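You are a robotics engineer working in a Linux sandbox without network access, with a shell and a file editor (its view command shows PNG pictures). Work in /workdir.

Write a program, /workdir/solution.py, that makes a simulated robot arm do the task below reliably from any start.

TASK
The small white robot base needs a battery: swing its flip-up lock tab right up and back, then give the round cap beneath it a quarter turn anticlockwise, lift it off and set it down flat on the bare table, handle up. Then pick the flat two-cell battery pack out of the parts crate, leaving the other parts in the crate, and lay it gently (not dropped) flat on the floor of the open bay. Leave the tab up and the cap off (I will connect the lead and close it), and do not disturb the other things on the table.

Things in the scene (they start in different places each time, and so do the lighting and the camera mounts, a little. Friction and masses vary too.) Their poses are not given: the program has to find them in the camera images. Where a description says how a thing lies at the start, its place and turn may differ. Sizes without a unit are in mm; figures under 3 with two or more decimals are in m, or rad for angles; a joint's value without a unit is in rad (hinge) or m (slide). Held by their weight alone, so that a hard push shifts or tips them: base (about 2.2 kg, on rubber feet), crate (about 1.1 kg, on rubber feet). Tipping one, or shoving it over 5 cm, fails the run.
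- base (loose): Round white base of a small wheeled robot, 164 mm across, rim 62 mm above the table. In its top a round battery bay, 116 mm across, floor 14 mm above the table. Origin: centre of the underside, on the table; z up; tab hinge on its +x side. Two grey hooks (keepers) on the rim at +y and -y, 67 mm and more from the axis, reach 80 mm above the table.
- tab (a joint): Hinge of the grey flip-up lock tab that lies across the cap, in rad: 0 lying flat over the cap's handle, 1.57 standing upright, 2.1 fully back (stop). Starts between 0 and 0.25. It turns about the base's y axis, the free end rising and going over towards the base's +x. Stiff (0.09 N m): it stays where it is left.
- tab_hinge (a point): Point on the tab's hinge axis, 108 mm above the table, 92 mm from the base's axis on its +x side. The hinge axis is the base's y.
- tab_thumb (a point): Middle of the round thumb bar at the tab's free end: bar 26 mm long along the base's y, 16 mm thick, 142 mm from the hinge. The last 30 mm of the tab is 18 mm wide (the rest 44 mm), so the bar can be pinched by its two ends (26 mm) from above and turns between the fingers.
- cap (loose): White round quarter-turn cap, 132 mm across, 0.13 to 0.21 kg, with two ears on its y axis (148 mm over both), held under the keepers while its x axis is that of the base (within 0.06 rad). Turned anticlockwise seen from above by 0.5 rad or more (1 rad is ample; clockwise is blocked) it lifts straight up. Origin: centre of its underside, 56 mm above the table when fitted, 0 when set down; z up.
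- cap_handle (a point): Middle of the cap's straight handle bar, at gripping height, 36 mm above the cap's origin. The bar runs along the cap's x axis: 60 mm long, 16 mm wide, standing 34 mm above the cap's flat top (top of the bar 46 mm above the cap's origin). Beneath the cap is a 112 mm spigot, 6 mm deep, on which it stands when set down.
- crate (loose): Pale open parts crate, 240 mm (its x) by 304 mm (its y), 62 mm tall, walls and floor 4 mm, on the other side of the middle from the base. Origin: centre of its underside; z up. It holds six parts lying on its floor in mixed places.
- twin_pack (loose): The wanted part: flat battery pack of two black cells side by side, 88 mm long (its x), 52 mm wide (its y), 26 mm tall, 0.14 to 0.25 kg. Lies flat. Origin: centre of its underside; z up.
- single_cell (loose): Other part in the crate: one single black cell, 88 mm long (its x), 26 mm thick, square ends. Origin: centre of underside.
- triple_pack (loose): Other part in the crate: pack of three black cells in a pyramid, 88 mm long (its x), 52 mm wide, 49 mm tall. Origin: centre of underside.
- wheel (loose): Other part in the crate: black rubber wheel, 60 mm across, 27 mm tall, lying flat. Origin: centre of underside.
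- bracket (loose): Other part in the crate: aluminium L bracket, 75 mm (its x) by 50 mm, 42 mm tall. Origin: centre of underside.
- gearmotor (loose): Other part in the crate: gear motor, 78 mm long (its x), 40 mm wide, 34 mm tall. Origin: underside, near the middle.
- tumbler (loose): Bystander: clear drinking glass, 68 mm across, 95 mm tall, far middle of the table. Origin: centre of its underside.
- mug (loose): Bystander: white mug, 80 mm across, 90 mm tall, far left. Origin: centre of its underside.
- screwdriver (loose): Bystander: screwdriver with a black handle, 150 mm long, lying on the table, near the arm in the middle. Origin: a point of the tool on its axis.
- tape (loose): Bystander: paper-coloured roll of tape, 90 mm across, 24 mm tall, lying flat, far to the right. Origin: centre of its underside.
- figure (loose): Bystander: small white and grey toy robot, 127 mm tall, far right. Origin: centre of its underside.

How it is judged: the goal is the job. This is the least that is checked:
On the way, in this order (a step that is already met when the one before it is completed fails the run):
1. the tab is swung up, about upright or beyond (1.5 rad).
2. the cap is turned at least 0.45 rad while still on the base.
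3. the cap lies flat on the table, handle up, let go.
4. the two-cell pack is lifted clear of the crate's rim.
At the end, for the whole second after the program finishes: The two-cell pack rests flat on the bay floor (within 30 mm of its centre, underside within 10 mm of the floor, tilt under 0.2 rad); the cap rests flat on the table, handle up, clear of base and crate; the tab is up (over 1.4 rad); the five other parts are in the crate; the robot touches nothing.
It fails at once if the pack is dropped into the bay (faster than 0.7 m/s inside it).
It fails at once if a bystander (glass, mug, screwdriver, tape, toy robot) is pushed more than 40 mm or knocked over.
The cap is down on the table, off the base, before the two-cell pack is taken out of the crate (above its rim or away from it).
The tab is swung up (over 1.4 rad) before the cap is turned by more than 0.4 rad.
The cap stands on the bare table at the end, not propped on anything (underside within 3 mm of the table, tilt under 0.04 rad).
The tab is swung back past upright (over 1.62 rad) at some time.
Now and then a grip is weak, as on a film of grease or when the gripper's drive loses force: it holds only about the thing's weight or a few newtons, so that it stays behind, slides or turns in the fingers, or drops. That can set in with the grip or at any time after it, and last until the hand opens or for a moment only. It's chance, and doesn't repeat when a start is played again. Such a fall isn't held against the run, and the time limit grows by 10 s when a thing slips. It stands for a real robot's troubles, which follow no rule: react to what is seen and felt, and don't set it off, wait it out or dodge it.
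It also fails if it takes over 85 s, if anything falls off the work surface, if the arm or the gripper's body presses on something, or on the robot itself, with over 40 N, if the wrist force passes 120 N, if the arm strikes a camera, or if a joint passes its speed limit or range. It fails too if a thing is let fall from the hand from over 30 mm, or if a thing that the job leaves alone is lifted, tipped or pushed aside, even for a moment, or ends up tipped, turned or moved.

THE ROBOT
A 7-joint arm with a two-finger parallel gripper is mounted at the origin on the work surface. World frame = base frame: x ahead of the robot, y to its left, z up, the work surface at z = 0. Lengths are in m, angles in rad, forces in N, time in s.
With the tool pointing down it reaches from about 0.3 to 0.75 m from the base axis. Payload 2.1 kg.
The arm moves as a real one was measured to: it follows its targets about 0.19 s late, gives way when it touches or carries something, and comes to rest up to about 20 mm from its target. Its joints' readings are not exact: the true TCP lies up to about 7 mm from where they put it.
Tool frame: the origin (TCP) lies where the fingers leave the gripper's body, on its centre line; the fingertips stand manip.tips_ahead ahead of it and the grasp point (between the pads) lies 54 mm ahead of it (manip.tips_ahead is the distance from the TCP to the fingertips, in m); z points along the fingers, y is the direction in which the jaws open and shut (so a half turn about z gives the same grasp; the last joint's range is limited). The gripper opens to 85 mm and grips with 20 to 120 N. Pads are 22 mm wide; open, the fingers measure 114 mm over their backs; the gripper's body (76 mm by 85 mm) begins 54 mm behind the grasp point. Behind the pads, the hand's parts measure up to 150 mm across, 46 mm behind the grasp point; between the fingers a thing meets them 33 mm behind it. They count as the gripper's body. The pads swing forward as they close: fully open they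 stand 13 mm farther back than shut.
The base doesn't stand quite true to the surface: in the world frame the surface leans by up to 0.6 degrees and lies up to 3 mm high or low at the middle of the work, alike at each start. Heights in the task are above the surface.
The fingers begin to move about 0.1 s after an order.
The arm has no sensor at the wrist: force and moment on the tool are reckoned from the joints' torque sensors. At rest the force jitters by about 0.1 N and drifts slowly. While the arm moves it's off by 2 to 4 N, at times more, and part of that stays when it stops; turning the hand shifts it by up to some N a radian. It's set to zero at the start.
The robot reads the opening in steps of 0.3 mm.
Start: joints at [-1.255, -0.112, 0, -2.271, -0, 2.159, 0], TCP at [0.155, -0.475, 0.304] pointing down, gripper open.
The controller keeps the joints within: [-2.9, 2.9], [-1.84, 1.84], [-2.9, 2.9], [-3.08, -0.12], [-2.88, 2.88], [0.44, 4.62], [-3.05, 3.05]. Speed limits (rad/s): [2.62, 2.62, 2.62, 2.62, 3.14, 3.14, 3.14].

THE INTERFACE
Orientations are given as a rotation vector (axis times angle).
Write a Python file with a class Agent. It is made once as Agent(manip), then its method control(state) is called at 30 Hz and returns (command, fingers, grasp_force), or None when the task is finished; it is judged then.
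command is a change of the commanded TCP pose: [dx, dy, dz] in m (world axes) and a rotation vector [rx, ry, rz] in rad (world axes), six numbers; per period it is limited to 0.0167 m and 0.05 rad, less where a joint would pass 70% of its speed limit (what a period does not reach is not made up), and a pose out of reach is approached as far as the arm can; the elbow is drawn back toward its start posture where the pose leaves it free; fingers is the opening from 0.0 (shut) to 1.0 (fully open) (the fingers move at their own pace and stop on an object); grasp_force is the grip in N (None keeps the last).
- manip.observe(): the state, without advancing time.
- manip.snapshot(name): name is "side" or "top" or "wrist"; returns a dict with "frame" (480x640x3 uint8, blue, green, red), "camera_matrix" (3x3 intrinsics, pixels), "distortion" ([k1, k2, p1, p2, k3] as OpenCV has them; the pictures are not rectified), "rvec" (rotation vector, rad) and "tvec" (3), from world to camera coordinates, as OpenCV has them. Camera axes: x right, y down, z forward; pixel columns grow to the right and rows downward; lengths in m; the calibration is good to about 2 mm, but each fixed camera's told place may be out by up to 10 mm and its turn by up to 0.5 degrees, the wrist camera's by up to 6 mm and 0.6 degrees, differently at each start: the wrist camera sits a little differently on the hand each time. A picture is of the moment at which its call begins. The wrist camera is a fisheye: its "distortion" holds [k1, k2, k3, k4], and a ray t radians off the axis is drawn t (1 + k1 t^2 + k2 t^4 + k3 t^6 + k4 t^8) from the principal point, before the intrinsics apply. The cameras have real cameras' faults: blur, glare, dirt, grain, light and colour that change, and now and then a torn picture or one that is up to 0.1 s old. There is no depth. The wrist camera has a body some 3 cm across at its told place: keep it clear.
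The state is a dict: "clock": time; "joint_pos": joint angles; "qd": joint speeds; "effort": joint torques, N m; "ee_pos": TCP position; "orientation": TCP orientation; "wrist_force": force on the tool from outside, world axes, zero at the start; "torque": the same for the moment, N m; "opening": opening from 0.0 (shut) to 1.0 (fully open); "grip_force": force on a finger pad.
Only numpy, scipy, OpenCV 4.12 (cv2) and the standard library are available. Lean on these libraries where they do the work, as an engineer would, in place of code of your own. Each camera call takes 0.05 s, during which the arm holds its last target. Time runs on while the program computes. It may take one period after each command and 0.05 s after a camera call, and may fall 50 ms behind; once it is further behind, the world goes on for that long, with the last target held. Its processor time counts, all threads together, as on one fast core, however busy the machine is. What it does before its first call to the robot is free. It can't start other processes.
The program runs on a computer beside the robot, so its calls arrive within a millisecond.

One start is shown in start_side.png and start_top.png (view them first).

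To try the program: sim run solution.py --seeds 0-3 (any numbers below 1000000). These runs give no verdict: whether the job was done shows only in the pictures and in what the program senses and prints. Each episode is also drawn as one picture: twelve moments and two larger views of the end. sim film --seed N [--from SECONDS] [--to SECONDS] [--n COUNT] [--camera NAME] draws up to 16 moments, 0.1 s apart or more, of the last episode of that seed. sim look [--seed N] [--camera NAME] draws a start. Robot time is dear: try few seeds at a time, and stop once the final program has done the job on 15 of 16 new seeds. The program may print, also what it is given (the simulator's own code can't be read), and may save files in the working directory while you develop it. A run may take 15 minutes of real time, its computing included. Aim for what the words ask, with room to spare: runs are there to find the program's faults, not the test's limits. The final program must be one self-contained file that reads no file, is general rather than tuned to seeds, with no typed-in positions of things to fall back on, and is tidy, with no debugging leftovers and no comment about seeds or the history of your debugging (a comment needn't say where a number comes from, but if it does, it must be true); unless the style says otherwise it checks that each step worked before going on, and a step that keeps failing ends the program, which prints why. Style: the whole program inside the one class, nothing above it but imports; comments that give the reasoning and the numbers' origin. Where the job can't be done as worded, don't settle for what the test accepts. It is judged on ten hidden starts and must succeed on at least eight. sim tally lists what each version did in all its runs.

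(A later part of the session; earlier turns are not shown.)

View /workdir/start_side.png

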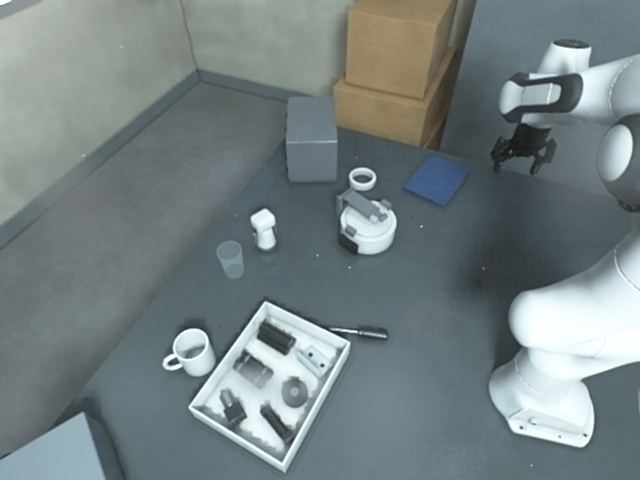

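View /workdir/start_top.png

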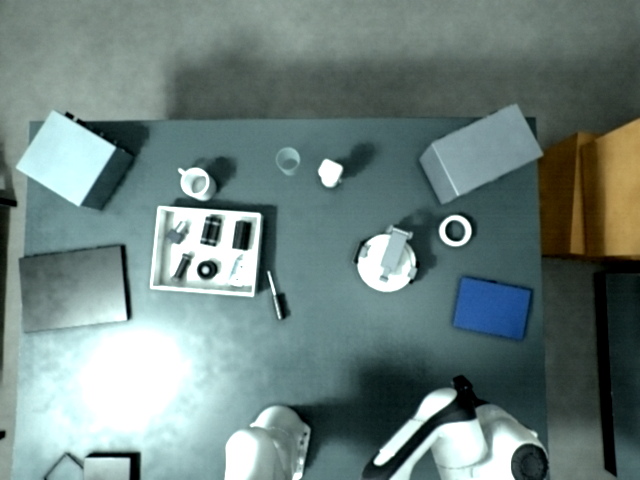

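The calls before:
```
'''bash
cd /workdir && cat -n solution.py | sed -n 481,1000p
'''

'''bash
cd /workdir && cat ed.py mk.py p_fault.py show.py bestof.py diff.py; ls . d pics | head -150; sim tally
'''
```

```text
   481	        start, way = self.goal, goal - self.goal
   482	        length, angle = np.linalg.norm(way[:3]), np.linalg.norm(way[3:])
   483	        if length + angle < 1e-6:
   484	            return True
   485	        # The last joint also has to undo the arm's own swing about its base.
   486	        wrist = abs(way[5] - np.arctan2(goal[1], goal[0]) + np.arctan2(start[1], start[0]))
   487	        # The roots keep the acceleration under 0.9 m/s2 and 4 rad/s2, or the arm would swing.
   488	        seconds = max(length / speed, angle / 0.7, wrist / 0.9, np.sqrt(7 * length), np.sqrt(1.6 * angle))
   489	        bow = np.r_[bow, 0, 0, 0]
   490	        return (yield from self.follow(lambda u: start + u * way + 4 * u * (1 - u) * bow, seconds, stop))
   491	
   492	    def settle(self, within, stop=lambda: False):
   493	        """Wait until the fingertips are at rest on their goal, for 1.5 s at most."""
   494	        calm = 0
   495	        for _ in range(round(1.5 * self.RATE)):
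   496	            yield
   497	            if stop():
   498	                return False
   499	            tips = self.frame((0, 0, -0.065))
   500	            error = self.offset(self.placed(self.goal) @ tips, self.hand_frame() @ tips)
   501	            twist = self.jacobian() @ self.state["qd"]
   502	            # Height matters less than sideways error everywhere in this job.
   503	            there = np.linalg.norm(error[:3] * (1, 1, 0.5)) < within and np.linalg.norm(error[3:]) < 12 * within
   504	            calm = calm + 1 if there and np.linalg.norm(twist * (1, 1, 1, 0.2, 0.2, 0.2)) < 0.008 else 0
   505	            # Three periods, because a picture may be 0.1 s old.
   506	            if calm == 3:
   507	                break
   508	        return True
   509	
   510	    def reachable(self, place, yaw, turn=0):
   511	        """Of the two equal grasps, the yaw that keeps the last joint nearer the middle of its range."""
   512	        middle = np.arctan2(place[1], place[0]) / 2 - turn / 2
   513	        return middle + (yaw - middle + np.pi / 2) % np.pi - np.pi / 2
   514	
   515	    def rise_to(self, height):
   516	        if self.goal[2] < height:
   517	            yield from self.glide(np.r_[self.goal[:2], height, self.goal[3:]])
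   518	
   519	    def holds(self, width):
   520	        # Squeezed, the soft pads make the opening read about 1 mm small.
   521	        return abs(self.state["opening"] * self.STROKE + 0.001 - width) < 0.0035
   522	
   523	    def pushed(self, limit):
   524	        """A test for the force on the hand having changed by this much from now."""
   525	        before = self.force.copy()
   526	        return lambda: np.linalg.norm(self.force - before) > limit
   527	
   528	    def grasp(self, way, width, grip):
   529	        """Go in along these poses, shut the fingers, and tell whether they stopped on a thing of this width."""
   530	        blocked = self.pushed(8)
   531	        for pose in way:
   532	            if not ((yield from self.glide(pose, 0.06, stop=blocked)) and (yield from self.settle(0.002, blocked))):
   533	                self.say("the hand met something on the way in")
   534	                return False
   535	        # While the thing is not yet free, the integrals would only fight it.
   536	        self.trimming = False
   537	        self.gap, self.grip = 0, grip
   538	        yield from self.fingers_at_rest()
   539	        if not self.holds(width):
   540	            self.say(f"the fingers shut to {self.state['opening'] * 85:.1f} mm, not {width * 1000:.0f}")
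   541	        return self.holds(width)
   542	
   543	    def fingers_at_rest(self):
   544	        # They begin to move 0.1 s after the order.
   545	        yield from self.wait(0.2)
   546	        for _ in range(12):
   547	            before = self.state["opening"]
   548	            yield from self.wait(0.1)
   549	            if abs(self.state["opening"] - before) < 0.005:
   550	                return
   551	
   552	    def release(self, gap, rise):
   553	        """Open the fingers where the hand really is, and back away along them."""
   554	        self.trimming = False
   555	        self.goal, self.gap = self.hand_pose(), gap
   556	        yield from self.fingers_at_rest()
   557	        self.trimming = True
   558	        yield from self.glide(self.raised(self.goal, rise))
   559	
   560	    def transport(self, route, width, bow=(0, 0, 0)):
   561	        """Lift a thing to the first pose and carry it to the second. False if it is lost or stuck."""
   562	        # 14 N is well under the weight of the base, should the cap have caught on it.
   563	        stuck = self.pushed(14)
   564	        def stop():
   565	            return stuck() or not self.holds(width)
   566	        if (yield from self.glide(route[0], 0.1, stop=stop)):
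   567	            self.trimming = True
   568	            if (yield from self.glide(route[1], 0.2, stop=stop, bow=bow)):
   569	                return True
   570	        self.say("the load is stuck" if stuck() else "the load slipped")
   571	        return False
   572	
   573	    def set_down(self, pose, width):
   574	        """Lower a thing until it is felt to stand."""
   575	        before = self.force[2]
   576	        def stop():
   577	            return self.force[2] - before > 6 or not self.holds(width)
   578	        # Briskly to just above where it should stand, then creeping.
   579	        for height, speed in ((0.006, 0.07), (-0.014, 0.02), (-0.03, 0.02)):
   580	            if not (yield from self.glide(pose + (0, 0, height, 0, 0, 0), speed, stop=stop)):
   581	                break
   582	            self.trimming = False
   583	        self.say(f"set down {(1000 * (self.hand_pose() - pose)[:3]).round(1)} mm from the plan")
   584	
   585	    # ---------------------------------------------------------------- geometry
   586	
   587	    @staticmethod
   588	    def frame(xyz=(0, 0, 0), rotvec=(0, 0, 0)):
   589	        T = np.eye(4)
   590	        T[:3, :3] = cv2.Rodrigues(np.array(rotvec, float))[0]
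   591	        T[:3, 3] = np.ravel(xyz)
   592	        return T
   593	
   594	    @staticmethod
   595	    def carry(T, points):
   596	        return np.asarray(points) @ T[:3, :3].T + T[:3, 3]
   597	
   598	    @staticmethod
   599	    def offset(A, B):
   600	        """The shift and the turn, in world axes, that take frame B to frame A."""
   601	        return np.r_[A[:3, 3] - B[:3, 3], Rotation.from_matrix(A[:3, :3] @ B[:3, :3].T).as_rotvec()]
   602	
   603	    def nudged(self, T, offset):
   604	        out = self.frame(rotvec=offset[3:]) @ T
   605	        out[:3, 3] = T[:3, 3] + offset[:3]
   606	        return out
   607	
   608	    def placed(self, pose):
   609	        return self.frame(pose[:3], (pose[3], pose[4], 0)) @ self.frame(rotvec=(0, 0, pose[5]))
   610	
   611	    def pose_of(self, T, near_yaw):
   612	        """The pose of a frame, its yaw taken by half turns as near as possible to the one given."""
   613	        axis = np.array([-T[1, 2], T[0, 2], 0])
   614	        lean = np.arctan2(np.linalg.norm(axis), T[2, 2])
   615	        tilt = axis / np.sinc(lean / np.pi)
   616	        level = self.frame(rotvec=-tilt) @ T
   617	        yaw = np.arctan2(level[1, 0], level[0, 0])
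   618	        return np.r_[T[:3, 3], tilt[:2], near_yaw + (yaw - near_yaw + np.pi / 2) % np.pi - np.pi / 2]
   619	
   620	    def raised(self, pose, height):
   621	        return np.r_[self.carry(self.placed(pose), (0, 0, height)), pose[3:]]
   622	
   623	    def off_base(self, pose):
   624	        return np.hypot(*(pose[:2] - self.base[:2]))
   625	
   626	    @staticmethod
   627	    def tilt(pose):
   628	        return np.hypot(pose[3], pose[4])
   629	
   630	    def hand_frame(self):
   631	        return self.frame(self.state["ee_pos"], self.state["orientation"]) @ self.frame(rotvec=(np.pi, 0, 0))
   632	
   633	    def hand_pose(self):
   634	        return self.pose_of(self.hand_frame(), self.goal[5])
   635	
   636	    def tips(self, gap):
   637	        """TCP to fingertips: the pads swing on an arc, 13 mm back when fully open."""
   638	        return self.manip.tips_ahead - 0.0572 + np.sqrt(0.0575 ** 2 - (gap / 2 - 0.0055) ** 2)
   639	
   640	    # ---------------------------------------------------------------- models
   641	
   642	    def build_models(self):
   643	        """Sizes from the task; those it leaves out (posts, ribs, bands) were measured in pictures."""
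   644	        box, cylinder = self.box, self.cylinder
   645	        self.body = [cylinder((0, 0, 34), 2, 82, 56)]
   646	        self.bay = [cylinder((0, 0, 62), 2, 58, 0)]
   647	        self.fittings, self.walls = [], []
   648	        # The groove between the cells shows no reliable edge: a filler without edges hides it.
   649	        self.pack_solids = [box((-43, 43), (-4, 4), (2, 22), 0)]
   650	        self.tab = [box((-112, -4), (-22, 22), (-2, 2)), box((-136, -104), (-9, 9), (-2, 2.2)),
   651	                    cylinder((-142, 0, 0), 1, 8, 26, 2), cylinder((0, 0, 0), 1, 4, 48)]
   652	        self.cap_solids = [cylinder((0, 0, 9), 2, 66, 6), box((-30, 30), (-8, 8), (12, 46), 2)]
   653	        for s in (1, -1):
   654	            self.fittings += [box((-13, 13), (s * 68, s * 85), (75, 80)),       # keeper
   655	                              box((84, 100), (s * 25, s * 33), (60, 114))]      # hinge post
   656	            self.walls += [box((s * 116, s * 120), (-152, 152), (4, 62), 8),
   657	                           box((-120, 120), (s * 148, s * 152), (4, 62), 8)]
   658	            self.pack_solids += [cylinder((0, s * 13, 13), 0, 13, 88, 3),       # cell and its bands
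   659	                                 cylinder((27, s * 13, 13), 0, 13.3, 5.5, 3),
   660	                                 cylinder((-27, s * 13, 13), 0, 13.3, 5.5, 3)]
   661	
   662	    def closed_base(self, q, cap_turn=0):
   663	        """A model is a list of (frame, solids). q: the base's pose, then the tab's angle."""
   664	        T = self.placed(q)
   665	        return [(T, self.body), (T, self.fittings), (T @ self.frame(self.HINGE, (0, q[6], 0)), self.tab),
   666	                (T @ self.frame((0, 0, self.CAP_SEAT), (0, 0, cap_turn)), self.cap_solids)]
   667	
   668	    def open_base(self, q):
   669	        return self.closed_base(np.r_[q, self.tab_angle])[:3] + [(self.placed(q), self.bay)]
   670	
   671	    def free(self, solids):
   672	        return lambda q: [(self.placed(q), solids)]
   673	
   674	    def hand_screen(self, gap):
   675	        """Boxes over the hand, in the tool frame: what lies behind them cannot be seen."""
   676	        y, z = 500 * gap, 1000 * self.tips(gap)
   677	        solids = [self.box((-38, 38), (-48, 48), (-90, -26), 0)]
   678	        for s in (1, -1):
   679	            solids += [self.box((-12, 12), (s * (y - 1), s * (y + 16)), (0, z - 2), 0),
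   680	                       self.box((-15, 15), (s * (y - 5), s * (y + 36)), (-30, z - 43), 0),
   681	                       self.box((-21, 21), (s * (y / 2 - 6), s * (y + 20)), (-30, z - 62), 0)]
   682	        return solids
   683	
   684	    def pad_edges(self, gap):
   685	        """The pads' visible edges in the tool frame, as measured in the pictures of many starts."""
   686	        y, z = 500 * gap, 1000 * self.tips(gap) - 4.3     # where the rounding of their tips begins
   687	        inner, outer = y + 1.7, y + 6.6
   688	        lines = np.array([[(-10.7, inner, z), (-10.7, outer, z)], [(-10.7, inner, z - 33), (-10.7, outer, z - 33)],
   689	                          [(-10.7, inner, z), (-10.7, inner, z - 33)], [(-10.7, outer, z), (-10.7, outer, z - 33)],
   690	                          [(-8, y - 0.2, z + 2.1), (6, y - 0.2, z + 2.1)], [(10.2, y - 0.2, z - 5), (10.2, y - 0.2, z - 22)]])
   691	        start, end = np.r_[lines, lines * (1, -1, 1)].transpose(1, 0, 2) / 1000
   692	        share = np.linspace(0.1, 0.9, 10)[:, None, None]
   693	        along = (end - start) / np.linalg.norm(end - start, axis=1, keepdims=True)
   694	        return [dict(points=np.vstack(start + share * (end - start)), along=np.tile(along, (len(share), 1)))]
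   695	
   696	    @staticmethod
   697	    def box(x, y, z, step=4):
   698	        """A solid: its bounding planes, and points (this far apart) and directions along its edges."""
   699	        lo, hi = np.sort([x, y, z]).T / 1000
   700	        eye = np.eye(3)
   701	        points, along = [], []
   702	        for i in range(3 if step else 0):
   703	            n = max(1, round((hi[i] - lo[i]) * 1000 / step))
   704	            for u in lo[i] + (np.arange(n) + 0.5) / n * (hi[i] - lo[i]):
   705	                points += [np.roll([u, a[i - 2], b[i - 1]], i) for a in (lo, hi) for b in (lo, hi)]
   706	                along += [eye[i]] * 4
   707	        return dict(planes=np.r_[np.c_[eye, -hi], np.c_[-eye, lo]],
   708	                    points=np.reshape(points, (-1, 3)), along=np.reshape(along, (-1, 3)))
   709	
   710	    @staticmethod
   711	    def cylinder(centre, axis, radius, length, step=4):
   712	        centre, r, h = np.array(centre) / 1000, radius / 1000, length / 2000
   713	        w, u, v = np.roll(np.eye(3), -axis, 0)
   714	        def spokes(n):
   715	            a = np.arange(n)[:, None] * 2 * np.pi / n
   716	            return np.cos(a) * u + np.sin(a) * v
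   717	        faces, out = np.r_[spokes(20), [w, -w]], spokes(round(2 * np.pi * radius / step))
   718	        reach = np.r_[[r * np.cos(np.pi / 20)] * 20, h, h]
   719	        n = max(1, round(length / step))
   720	        return dict(planes=np.c_[faces, -faces @ centre - reach],
   721	                    points=centre + np.r_[r * out + h * w, r * out - h * w],
   722	                    along=np.tile(np.cross(w, out), (2, 1)), axis=w, radius=r,
   723	                    spine=centre + h * w * ((2 * np.arange(n)[:, None] + 1) / n - 1))
   724	
   725	    # How bright each thing is from above, x and y in mm, for the coarse search.
   726	
   727	    @staticmethod
   728	    def base_sketch(x, y):
   729	        return np.hypot(x, y) < 82
   730	
   731	    @staticmethod
   732	    def crate_sketch(x, y):
   733	        return (abs(x) < 120) & (abs(y) < 152)
   734	
   735	    @staticmethod
   736	    def rim_sketch(x, y):
   737	        return abs(np.maximum(abs(x) - 118, abs(y) - 150)) < 2.5
   738	
   739	    @staticmethod
   740	    def pack_sketch(x, y):
   741	        return np.where((abs(x) < 44) & (abs(y) < 26), 1.0 * (abs(abs(x) - 27) < 3), 0.6)
   742	
   743	    # ---------------------------------------------------------------- seeing
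   744	
   745	    def look_from(self, pose):
   746	        yield from self.glide(pose)
   747	        yield from self.settle(0.01)
   748	        return self.picture()
   749	
   750	    def look_at(self, point, yaw, distance):
   751	        """A wrist picture of the point from this far above, with the point clear of the fingers."""
< truncated lines 272-280 >
... self.state = self.manip.observe()
   761	        shots.append(self.manip.snapshot(name))
   762	        grey = np.median([cv2.cvtColor(s["frame"], cv2.COLOR_BGR2GRAY) for s in shots], 0)
   763	        shot = shots[-1]
   764	        view = dict(grey=cv2.GaussianBlur(grey.astype(np.float32), (0, 0), 0.7), wrist=name == "wrist",
   765	                    K=shot["camera_matrix"], D=np.array(shot["distortion"], float),
   766	                    told=self.frame(shot["tvec"], shot["rvec"]))
   767	        if view["wrist"]:
   768	            view["tool"] = self.frame(self.state["ee_pos"], self.state["orientation"])
   769	            gap = self.state["opening"] * self.STROKE
   770	            view["pads"], view["hand"] = self.pad_edges(gap), self.hand_screen(gap)
   771	        return view
   772	
   773	    def camera(self, view, mount=None):
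   774	        """World to camera."""
   775	        mount = self.mount if mount is None else mount
   776	        return self.frame(mount[:3], mount[3:]) @ view["told"] if view["wrist"] else view["told"]
   777	
   778	    @staticmethod
   779	    def pixels(view, points):
   780	        """Where points given in the camera's frame are drawn."""
   781	        if view["wrist"]:
   782	            flat = points[:, :2] / points[:, 2:].clip(0.01)
   783	            return cv2.fisheye.distortPoints(flat[None], view["K"], view["D"])[0]
   784	        return cv2.projectPoints(points, np.zeros(3), np.zeros(3), view["K"], view["D"])[0][:, 0]
   785	
   786	    @staticmethod
   787	    def sample(image, uv):
   788	        uv = uv.astype(np.float32)
   789	        return cv2.remap(image, uv[..., 0], uv[..., 1], cv2.INTER_LINEAR, borderMode=cv2.BORDER_REPLICATE)
   790	
   791	    def flatten(self, view, z, area, cell):
   792	        """The picture redrawn as a map of the level plane at height z."""
   793	        x, y = np.meshgrid(np.arange(*area[0], cell), np.arange(*area[1], cell))
   794	        points = self.carry(self.camera(view), np.c_[x.ravel(), y.ravel(), np.full(x.size, z)])
   795	        return self.sample(view["grey"], self.pixels(view, points).reshape(*x.shape, 2))
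   796	
   797	    @staticmethod
   798	    def slopes(image):
   799	        return np.dstack(np.gradient(cv2.GaussianBlur(image.astype(np.float32), (0, 0), 1)))
   800	
   801	    def match(self, views, z, area, cell, radius, yaws, sketch, count=1):
   802	        """The best places (score, x, y, yaw) for a sketch at height z.
   803	
   804	        Only the direction of the brightness slope is compared, which the lighting does not change.
   805	        """
   806	        n = int(radius / cell) + 3
   807	        wider = [(lo - n * cell, hi + n * cell) for lo, hi in area]
   808	        fields = [self.slopes(self.flatten(view, z, wider, cell)) for view in views]
   809	        field = sum(g / (np.linalg.norm(g, axis=2, keepdims=True) + 4) for g in fields) / len(views)
   810	        y, x = np.mgrid[-n:n + 1, -n:n + 1] * cell * 1000
   811	        scores = []
   812	        for yaw in yaws:
   813	            g = self.slopes(sketch(x * np.cos(yaw) + y * np.sin(yaw), y * np.cos(yaw) - x * np.sin(yaw)))
   814	            scores.append(cv2.matchTemplate(field, g / np.linalg.norm(g, axis=2).sum(), cv2.TM_CCORR))
   815	        best, turn = np.max(scores, 0), np.argmax(scores, 0)
   816	        places = []
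   817	        for _ in range(count):
   818	            _, score, _, (i, j) = cv2.minMaxLoc(best)
   819	            places.append((score, area[0][0] + i * cell, area[1][0] + j * cell, yaws[turn[j, i]]))
   820	            cv2.circle(best, (i, j), n // 2, -1, -1)
   821	        return places
   822	
   823	    @staticmethod
   824	    def outline(solid, eye):
   825	        """Points and directions on a solid's edges, and on a cylinder's two sides as seen from eye."""
   826	        points, along = solid["points"], solid["along"]
   827	        if "spine" in solid:
   828	            w, spine = solid["axis"], solid["spine"]
   829	            d = eye - spine[0] - w * ((eye - spine[0]) @ w)
   830	            c = solid["radius"] / np.linalg.norm(d)
   831	            if c < 1:
   832	                side = np.sqrt(1 - c * c) * np.cross(w, d)
   833	                points = np.r_[points, spine + c * (c * d + side), spine + c * (c * d - side)]
   834	                along = np.r_[along, np.tile(w, (2 * len(spine), 1))]
   835	        return points, along
   836	
   837	    def hidden(self, points, parts):
   838	        """Which points, in the camera's frame, have a solid between them and the camera."""
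   839	        out = np.zeros(len(points), bool)
   840	        for T, solids in parts:
   841	            inverse = np.linalg.inv(T)
   842	            p = self.carry(inverse, points).T
   843	            for solid in solids:
   844	                normals = solid["planes"][:, :3]
   845	                # Shrunk by 0.3 mm, a solid does not hide its own near edges.
   846	                outside = normals @ p + solid["planes"][:, 3:] + 0.0003
   847	                rate = normals @ (inverse[:3, 3:] - p) + 1e-12
   848	                t = -outside / rate
   849	                out |= np.where(rate < 0, t, 0).max(0).clip(0) < np.where(rate > 0, t, 1).min(0).clip(max=1)
   850	        return out
   851	
   852	    def edges(self, view, parts, screens=(), solid_parts=True):
   853	        """A model's visible edge points: their part, place on it, pixel, and normal in the picture."""
   854	        C = self.camera(view)
   855	        screens = [*parts, *screens, (view["tool"], view["hand"])] if solid_parts else []
   856	        rows = []
   857	        for i, (T, solids) in enumerate(parts):
   858	            T = C @ T
   859	            eye = np.linalg.inv(T)[:3, 3]
   860	            p, t = map(np.concatenate, zip(*(self.outline(solid, eye) for solid in solids)))
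   861	            rows.append((np.full(len(p), i), p, self.carry(T, p), t @ T[:3, :3].T))
   862	        part, local, p, t = map(np.concatenate, zip(*rows))
   863	        uv = self.pixels(view, p)
   864	        d = self.pixels(view, p + 0.001 * t) - uv
   865	        size = np.linalg.norm(d, axis=1)
   866	        ok = (np.abs(uv - (319.5, 239.5)) < (315, 235)).all(1) & (size > 0.25 * np.median(size))
   867	        ok[ok] = ~self.hidden(p[ok], [(C @ T, solids) for T, solids in screens])
   868	        return part[ok], local[ok], uv[ok], d[ok, ::-1] * (1, -1) / size[ok, None]
   869	
   870	    def nearest_edge(self, view, uv, normal, reach):
   871	        """Along each normal: how many pixels off a clear edge lies, and how clear it is (0 to 1)."""
   872	        s = np.arange(-reach - 1.5, reach + 1.6, 0.5)
   873	        line = uv[:, None] + s[:, None] * normal[:, None]
   874	        side = (normal[:, ::-1] * (1, -1))[:, None]
   875	        profile = sum(self.sample(view["grey"], line + k * side) for k in (-1.5, 0, 1.5)) / 3
   876	        g, s = np.abs(profile[:, 2:] - profile[:, :-2]), s[2:-2]
   877	        a, b, c = g[:, :-2], g[:, 1:-1], g[:, 2:]
   878	        merit = ((b >= a) & (b > c) & (b > 2)) * b / (b + 8) * np.exp(-(s / reach) ** 2)
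   879	        i, k = np.arange(len(uv)), merit.argmax(1)
   880	        a, b, c = a[i, k], b[i, k], c[i, k]
   881	        # A parabola through the peak gives the fraction of a pixel.
   882	        shift = s[k] + 0.25 * ((a - c) / np.minimum(a - 2 * b + c, -1e-6)).clip(-1, 1)
   883	        return shift, (merit[i, k] > 0) * b / (b + 4)
   884	
   885	    @staticmethod
   886	    def grain(view, blur):
   887	        """Which way the picture's edges run. Doubling the angle makes both signs count, and clutter cancel."""
   888	        gy, gx = np.gradient(view["grey"])
   889	        field = np.dstack([gx * gx - gy * gy, 2 * gx * gy]) / (gx * gx + gy * gy + 9)[..., None]
   890	        return cv2.GaussianBlur(field, (0, 0), blur)
   891	
   892	    @staticmethod
   893	    def doubled(normal):
   894	        nx, ny = normal.T
   895	        return np.c_[nx * nx - ny * ny, 2 * nx * ny]
   896	
   897	    def agreement(self, view, blur):
   898	        """A measure of how well edge points run along the picture's edges, within about blur pixels."""
   899	        field = self.grain(view, blur)
   900	        def measure(uv, normal):
   901	            if not len(uv):
   902	                return 0
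   903	            return (self.sample(field, uv[None])[0] * self.doubled(normal)).sum() / (len(uv) + 30)
   904	        return measure
   905	
   906	    def likeliest(self, view, model, guesses, blur):
   907	        measure = self.agreement(view, blur)
   908	        return np.array(max(guesses, key=lambda q: measure(*self.edges(view, model(q))[2:])), float)
   909	
   910	    def detect(self, view, solids, poses, count=12):
   911	        """Slide the outline of each pose over the picture; returns the best, moved to where they matched."""
   912	        cell = 3
   913	        field = np.ascontiguousarray(self.grain(view, 2.5)[:420:cell, 80:560:cell])
   914	        C, bare = self.camera(view), dict(view, hand=[])
   915	        found = []
   916	        for pose in poses:
   917	            _, _, uv, normal = self.edges(bare, self.free(solids)(pose))
   918	            corner = uv.min(0)
   919	            i, j = np.round((uv - corner) / cell).astype(int).T
   920	            template = np.zeros((j.max() + 1, i.max() + 1, 2), np.float32)
   921	            np.add.at(template, (j, i), self.doubled(normal) / len(uv))
   922	            _, score, _, place = cv2.minMaxLoc(cv2.matchTemplate(field, template, cv2.TM_CCORR))
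   923	            found.append((score, pose, uv.mean(0), np.multiply(place, cell) + (80, 0) - corner))
   924	        best = []
   925	        for _, pose, middle, shift in sorted(found, key=lambda f: -f[0])[:count]:
   926	            # In a fisheye picture a shift is nearly a turn about the camera.
   927	            rays = cv2.fisheye.undistortPoints(np.array([[middle + shift, middle]]), view["K"], view["D"])[0]
   928	            turn = Rotation.align_vectors([*rays[0], 1], [*rays[1], 1])[0].as_rotvec()
   929	            best.append(self.pose_of(np.linalg.inv(C) @ self.frame(rotvec=turn) @ C @ self.placed(pose), 0))
   930	        return best
   931	
   932	    def best_fit(self, view, solids, guesses, spread):
   933	        """The best of the fits from these guesses. A pack without its bands counts for nothing."""
   934	        fits = [self.fit([view], self.free(solids), guess, spread, (6, 4, 2.5)) for guess in guesses]
   935	        if solids is self.pack_solids:
   936	            fits = [(pose, score * self.banded(view, self.placed(pose))) for pose, score in fits]
   937	        return max(fits, key=lambda fit: fit[1])
   938	
   939	    def rough_mount(self, views):
   940	        """Shift the camera, by up to 8 mm across and 5 mm along its axis, until the pads are on their picture."""
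   941	        measures = [self.agreement(view, 1.5) for view in views]
   942	        shifts = np.mgrid[-24:25:2, -24:25:2].reshape(2, -1).T
   943	        trials = []
   944	        for depth in (-0.005, -0.0025, 0, 0.0025, 0.005):
   945	            self.mount = np.array([0, 0, depth, 0, 0, 0])
   946	            pads = [self.edges(view, [(view["tool"], view["pads"])], solid_parts=False)[2:] for view in views]
   947	            trials += [(sum(measure(uv + shift, normal) for measure, (uv, normal) in zip(measures, pads)), *shift, depth)
   948	                       for shift in shifts]
   949	        _, du, dv, depth = max(trials)
   950	        per_pixel = 0.14 / views[0]["K"][0, 0]      # the pads are 0.14 m from the camera
   951	        self.mount = np.array([du * per_pixel, dv * per_pixel, depth, 0, 0, 0])
   952	
   953	    def fit(self, views, model, guess, spread, reaches, calibrate=False, screens=()):
   954	        """Pull a model onto the pictures' edges, searching less far (reaches, in pixels) each round.
   955	
   956	        Returns its parameters and the share of its edges that were found. With calibrate the
   957	        camera's mount is fitted too, held by the finger pads, whose place on the hand is known.
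   958	        """
   959	        n = len(guess)
   960	        q = centre = np.array(guess, float)
   961	        if calibrate:
   962	            q, centre = np.r_[q, self.mount], np.r_[centre, np.zeros(6)]
   963	            spread = np.r_[spread, [0.004] * 3, [0.006] * 3]
   964	        jobs = [(view, model, True) for view in views]
   965	        if calibrate:
   966	            jobs += [(view, lambda q, view=view: [(view["tool"], view["pads"])], False) for view in views]
   967	        for reach in reaches:
   968	            pairs, hits = [], []
   969	            for view, parts, thing in jobs:
   970	                part, local, uv, normal = self.edges(view, parts(q[:n]), screens, thing)
   971	                if len(uv) > 10:
   972	                    # The pads' edges lie close together, and are roughly in place already.
   973	                    shift, clear = self.nearest_edge(view, uv, normal, reach if thing else min(reach, 3))
   974	                    # Views of a thing also differ by the joints' errors, so the pads count for more.
   975	                    weight = clear * (0.5 if thing else 1.5)
   976	                    pairs.append((view, parts, part, local, uv + shift[:, None] * normal, normal, weight))
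   977	                    hits += list((np.abs(shift) < 1.5) * clear) * thing
   978	            if not hits:
   979	                return q[:n], 0.0
   980	            def misfit(x):
   981	                q = centre + x * spread
   982	                errors = []
   983	                for view, parts, part, local, target, normal, weight in pairs:
   984	                    C = self.camera(view, q[n:] if calibrate else None)
   985	                    T = np.array([C @ T for T, _ in parts(q[:n])])[part]
   986	                    p = np.einsum("nij,nj->ni", T[:, :3, :3], local) + T[:, :3, 3]
   987	                    e = ((self.pixels(view, p) - target) * normal).sum(1)
   988	                    # Far-off edges are shadows or other things: their pull is faded out.
   989	                    errors.append(weight * e / (1 + (3 * e / reach) ** 2) ** 0.35)
   990	                return np.concatenate(errors + [x])
   991	            q = centre + spread * least_squares(misfit, (q - centre) / spread, max_nfev=3).x
   992	            if calibrate:
   993	                self.mount = q[n:]
   994	        return q[:n], np.mean(hits)
   995	
   996	    def banded(self, view, T):
   997	        """Only the two-cell pack has two light bands around its cells."""
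   998	        x, y = np.meshgrid([-35, -27, -19, 19, 27, 35], [-19, -16, -13, -10, 10, 13, 16, 19])
   999	        z = 13 + np.sqrt(13 ** 2 - (abs(y) - 13) ** 2)
  1000	        points = self.carry(self.camera(view) @ T, np.c_[x.ravel(), y.ravel(), z.ravel()] / 1000)
```

```text
s=open('solution.py').read()
def rep(a,b,new):
    global s
    assert s.count(a)==1,(a,s.count(a))
    i=s.index(a); j=s.index(b,i)
    s=s[:i]+new+s[j:]
def sub(a,b):
    global s
    assert s.count(a)==1,(a,s.count(a)); s=s.replace(a,b)
def save(): open('solution.py','w').write(s)
# builds dev.py = solution + logging (+ optional patch file)
import sys
src=open('solution.py').read().replace('class Agent:','class Core:')
src+='''
import pickle,os,time
class Dev(Core):
    def __init__(s,m):
        s.log=[];s.fits=[];s.tiles=[];s.tag=None
        super().__init__(m); s.top0=None
    def picture(s,name='wrist'):
        v=super().picture(name); v['t']=s.state['clock']
        if name=='top' and s.top0 is None: s.top0=v
        return v
    def fit(s,views,model,guess,spread,reaches,calibrate=False,screens=()):
        q,sc=super().fit(views,model,guess,spread,reaches,calibrate,screens)
        s.fits.append(dict(views=views,parts=model(q),q=q,guess=np.array(guess),sc=sc,mount=s.mount.copy(),screens=screens,cal=calibrate,t=s.state['clock']))
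        return q,sc
    def control(s,st):
        try: out=super().control(st)
        except Exception:
            import traceback; print(traceback.format_exc()); out=None
        s.log.append((st,s.goal.copy(),s.trim.copy(),s.pose_of(s.hand_frame(),s.goal[5]),s.gap))
        if out is None:
            print('id',os.getpid(),'mount',s.mount.round(4),'spot',s.spot.round(3))
            if s.top0 is not None: pickle.dump((s.top0['grey'],s.picture('top')['grey']),open(f'd/t{os.getpid()}.pk','wb'))
            pickle.dump((s.log,s.fits),open(f'd/r{os.getpid()}.pk','wb'))
        return out
'''
src+= open(sys.argv[1]).read() if len(sys.argv)>1 else 'class Agent(Dev): pass\n'
open('dev.py','w').write(src)
class Agent(Dev):
    # development only: lets go once per thing, at a chosen place
    def __init__(s,m):
        super().__init__(m); s.left=0; s.done=set(); s.plan=None
    def control(s,st):
        w=st['opening']*.085
        if s.left>0:
            s.left-=1; st=dict(st); st['opening']=s.fake if s.left>3 else 0.0
        out=super().control(st)
        if out is None: return out
        if s.plan is None: s.plan=min(PLANS,key=lambda p:abs(p[0]-s.base[1])+abs(p[1]-s.base[0]))[2]
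        if s.gap==0 and st['grip_force']>10 and s.left==0:
            k='tab' if abs(w-.025)<.002 and s.grip<30 else 'cap' if abs(w-.015)<.002 else 'pack' if abs(w-.05)<.002 else None
            h=s.hand_pose(); d=s.off_base(h)
            if k and not hasattr(s,'h'+k): setattr(s,'h'+k,h)
            if k in s.plan and k not in s.done and s.plan[k](d,h-getattr(s,'h'+k),h):
                s.done.add(k); s.left=13; s.fake=st['opening']; s.say(f'FAULT {k} d={d:.3f} {h.round(3)}')
        if s.left>0 or (s.done and s.gap==0 and False): out=(out[0],s.fake+.12,out[2])
        return out
PLANS=[(.34,.524,dict(cap=lambda d,m,h:d>.02,pack=lambda d,m,h:m[2]>.05)),
       (-.292,.515,dict(cap=lambda d,m,h:d>.06,pack=lambda d,m,h:np.hypot(*m[:2])>.02)),
       (.331,.545,dict(tab=lambda d,m,h:m[2]>.08,pack=lambda d,m,h:d<.07)),
       (-.26,.517,dict(cap=lambda d,m,h:m[2]>.012,pack=lambda d,m,h:d<.30))]
import sys,pickle,cv2,numpy as np
from solution import Agent
np.set_printoptions(precision=3,suppress=True,linewidth=200)
log,fits=pickle.load(open(f'd/r{sys.argv[1]}.pk','rb'))
A=Agent.__new__(Agent)
def draw(f,k=1):
    A.mount=f['mount'];v=f['views'][-1]
    im=cv2.cvtColor(cv2.resize(cv2.convertScaleAbs(v['grey'],alpha=1.3),None,fx=k,fy=k,interpolation=cv2.INTER_CUBIC),cv2.COLOR_GRAY2BGR)
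    P=list(A.edges(v,f['parts'],f['screens'])[2])+list(A.edges(v,[(v['tool'],v['pads'])],(),False)[2])
    for p in P: im[int((p[1]+.5)*k):int((p[1]+.5)*k)+k,int((p[0]+.5)*k):int((p[0]+.5)*k)+k]=(0,0,255)
    cv2.putText(im,f"{f['i']} t={f['t']:.1f} {f['sc']:.2f}",(5,20),0,.7,(0,255,255),2); return im
for i,f in enumerate(fits): f['i']=i
if len(sys.argv)==2 or sys.argv[2]=='f':
    sel=[fits[int(i)] for i in sys.argv[3:]] or fits
    for f in sel: print(f['i'],round(f['t'],1),f['q']*1,round(f['sc'],2),f['mount']*1000 if f['cal'] else '')
    k=2 if len(sel)<=4 else 1; c=2 if k==2 else 4
    ims=[draw(f,k) for f in sel]; ims+= [ims[0]*0]*(-len(ims)%c)
    cv2.imwrite('d/a.png',np.vstack([np.hstack(ims[i:i+c]) for i in range(0,len(ims),c)]))
else:
    a,b,n=map(float,sys.argv[2:5])
    for st,g,tr,h,gap in log[::int(n)]:
        if a<=st['clock']<=b: print(f"{st['clock']:.2f}",g,((h-g)*1000).round(1),'trim',(tr[:3]*1000).round(1),'F',st['wrist_force'].round(1),st['torque'].round(1),f"{st['opening']*85:.1f} {st['grip_force']:.0f} qd {abs(st['qd']).max():.3f}")
import sys,pickle,subprocess
_,F=pickle.load(open(f'd/r{sys.argv[1]}.pk','rb'));b={}
for i,f in enumerate(F):
    k=f['views'][-1]['t']
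    if k>float(sys.argv[2]) and (k not in b or f['sc']>F[b[k]]['sc']): b[k]=i
subprocess.run(['python3','show.py',sys.argv[1],'f']+[str(i) for i in b.values()])
import sys,re,pickle,cv2,numpy as np
ims=[]
for seed,id in re.findall(r'seed (\d+): .*?id (\d+)',open(sys.argv[1]).read(),re.S):
    try: a,b=[cv2.resize(x[100:380,110:510],None,fx=1.6,fy=1.6,interpolation=cv2.INTER_CUBIC) for x in pickle.load(open(f'd/t{id}.pk','rb'))]
    except OSError: continue
    b=b*np.median(a)/np.median(b)
    im=np.dstack([b,b,a]).clip(0,255).astype(np.uint8); cv2.putText(im,seed,(5,25),0,.9,(0,255,255),2); ims.append(im)
ims+=[ims[0]*0]*(-len(ims)%3)
cv2.imwrite('d/b.png',np.vstack([np.hstack(ims[i:i+3]) for i in range(0,len(ims),3)]))
.:
bestof.py
d
dev.py
diff.py
ed.py
grab.py
idn.py
idn2.py
idn3.py
idn4.py
mk.py
out
p_fault.py
p_pad.py
p_tune.py
p_wall.py
pics
probe.py
show.py
solution.py
start_side.png
start_top.png
survey.py
t1.py
t2.py
t3.py
t4.py
v.py
vis.py

d:
a.png
b.png
c.png
g3734.pk
g3735.pk
g3738.pk
g3740.pk
g4832.pk
g4835.pk
g4838.pk
g4841.pk
g5940.pk
g6036.pk
g6090.pk
g6093.pk
g7002.pk
g7066.pk
g7342.pk
g7376.pk
idn.pk
m1.png
m2.png
p_side.png
p_top.png
p_wrist.png
pad12155.pk
pad12156.pk
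pad12158.pk
pad12159.pk
pad13951.pk
pad13954.pk
pad13957.pk
pad13960.pk
pad15747.pk
pad15750.pk
pad15753.pk
pad15756.pk
pad17543.pk
pad17546.pk
pad17549.pk
pad17552.pk
r1007.pk
r10445.pk
r11956.pk
r11957.pk
r11959.pk
r11960.pk
r12155.pk
r12156.pk
r12158.pk
r12159.pk
r13951.pk
r13954.pk
r13957.pk
r13960.pk
r15747.pk
r15750.pk
r15753.pk
r15756.pk
r17543.pk
r17546.pk
r17549.pk
r17552.pk
r22861.pk
r22863.pk
r22864.pk
r22865.pk
r30319.pk
r30989.pk
r5522.pk
r6192.pk
r6862.pk
r7533.pk
r8630.pk
r8996.pk
s1.pk
s2.pk
t22861.pk
t22863.pk
t22864.pk
t22865.pk

pics:
film_20_1.png
film_21_3.png
film_37_20.png
film_37_21.png
film_37_22.png
film_37_23.png
film_37_24.png
film_37_25.png
film_37_26.png
film_37_27.png
film_37_28.png
film_37_29.png
film_37_30.png
film_37_31.png
film_37_32.png
film_37_33.png
film_37_34.png
film_37_35.png
film_38_3.png
film_39_1.png
film_3_1.png
film_3_2.png
film_40_2.png
film_41_3.png
film_42_3.png
film_43_3.png
film_44_2.png
film_45_2.png
film_49_4.png
film_49_5.png
film_49_6.png
film_49_7.png
film_53_4.png
film_53_5.png
film_53_6.png
versions 1-3: 19 runs
version 4, dev.py: 1 runs, on seeds 1; peak wrist force 6 N, highest fall 0 mm, largest shift of a thing to be left alone 0 mm
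version 5, dev.py: 1 runs, on seeds 3; peak wrist force 7 N, highest fall 0 mm, largest shift of a thing to be left alone 0 mm
version 6, dev.py: 16 runs, on seeds 20-35; peak wrist force 0 N, highest fall 0 mm, largest shift of a thing to be left alone 0 mm
version 7, dev.py: 1 runs, on seeds 3; peak wrist force 2 N, highest fall 0 mm, largest shift of a thing to be left alone 0 mm
version 8, dev.py: 2 runs, on seeds 1-2; peak wrist force 21 N, highest fall 0 mm, largest shift of a thing to be left alone 0 mm
version 9, dev.py: 1 runs, on seeds 3; peak wrist force 1 N, highest fall 0 mm, largest shift of a thing to be left alone 0 mm
version 10, dev.py: 1 runs, on seeds 3; peak wrist force 2 N, highest fall 0 mm, largest shift of a thing to be left alone 0 mm
version 11, dev.py: 1 runs, on seeds 3; peak wrist force 1 N, highest fall 0 mm, largest shift of a thing to be left alone 0 mm
version 12, dev.py: 1 runs, on seeds 2; peak wrist force 16 N, highest fall 0 mm, largest shift of a thing to be left alone 0 mm
version 13, dev.py: 1 runs, on seeds 2; peak wrist force 8 N, highest fall 0 mm, largest shift of a thing to be left alone 0 mm
version 14, dev.py: 4 runs, on seeds 4-7; peak wrist force 11 N, highest fall 0 mm, largest shift of a thing to be left alone 0 mm
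version 15, dev.py: 4 runs, on seeds 4-7; peak wrist force 10 N, highest fall 64 mm, largest shift of a thing to be left alone 0 mm
The program as it stands hasn't run.
```

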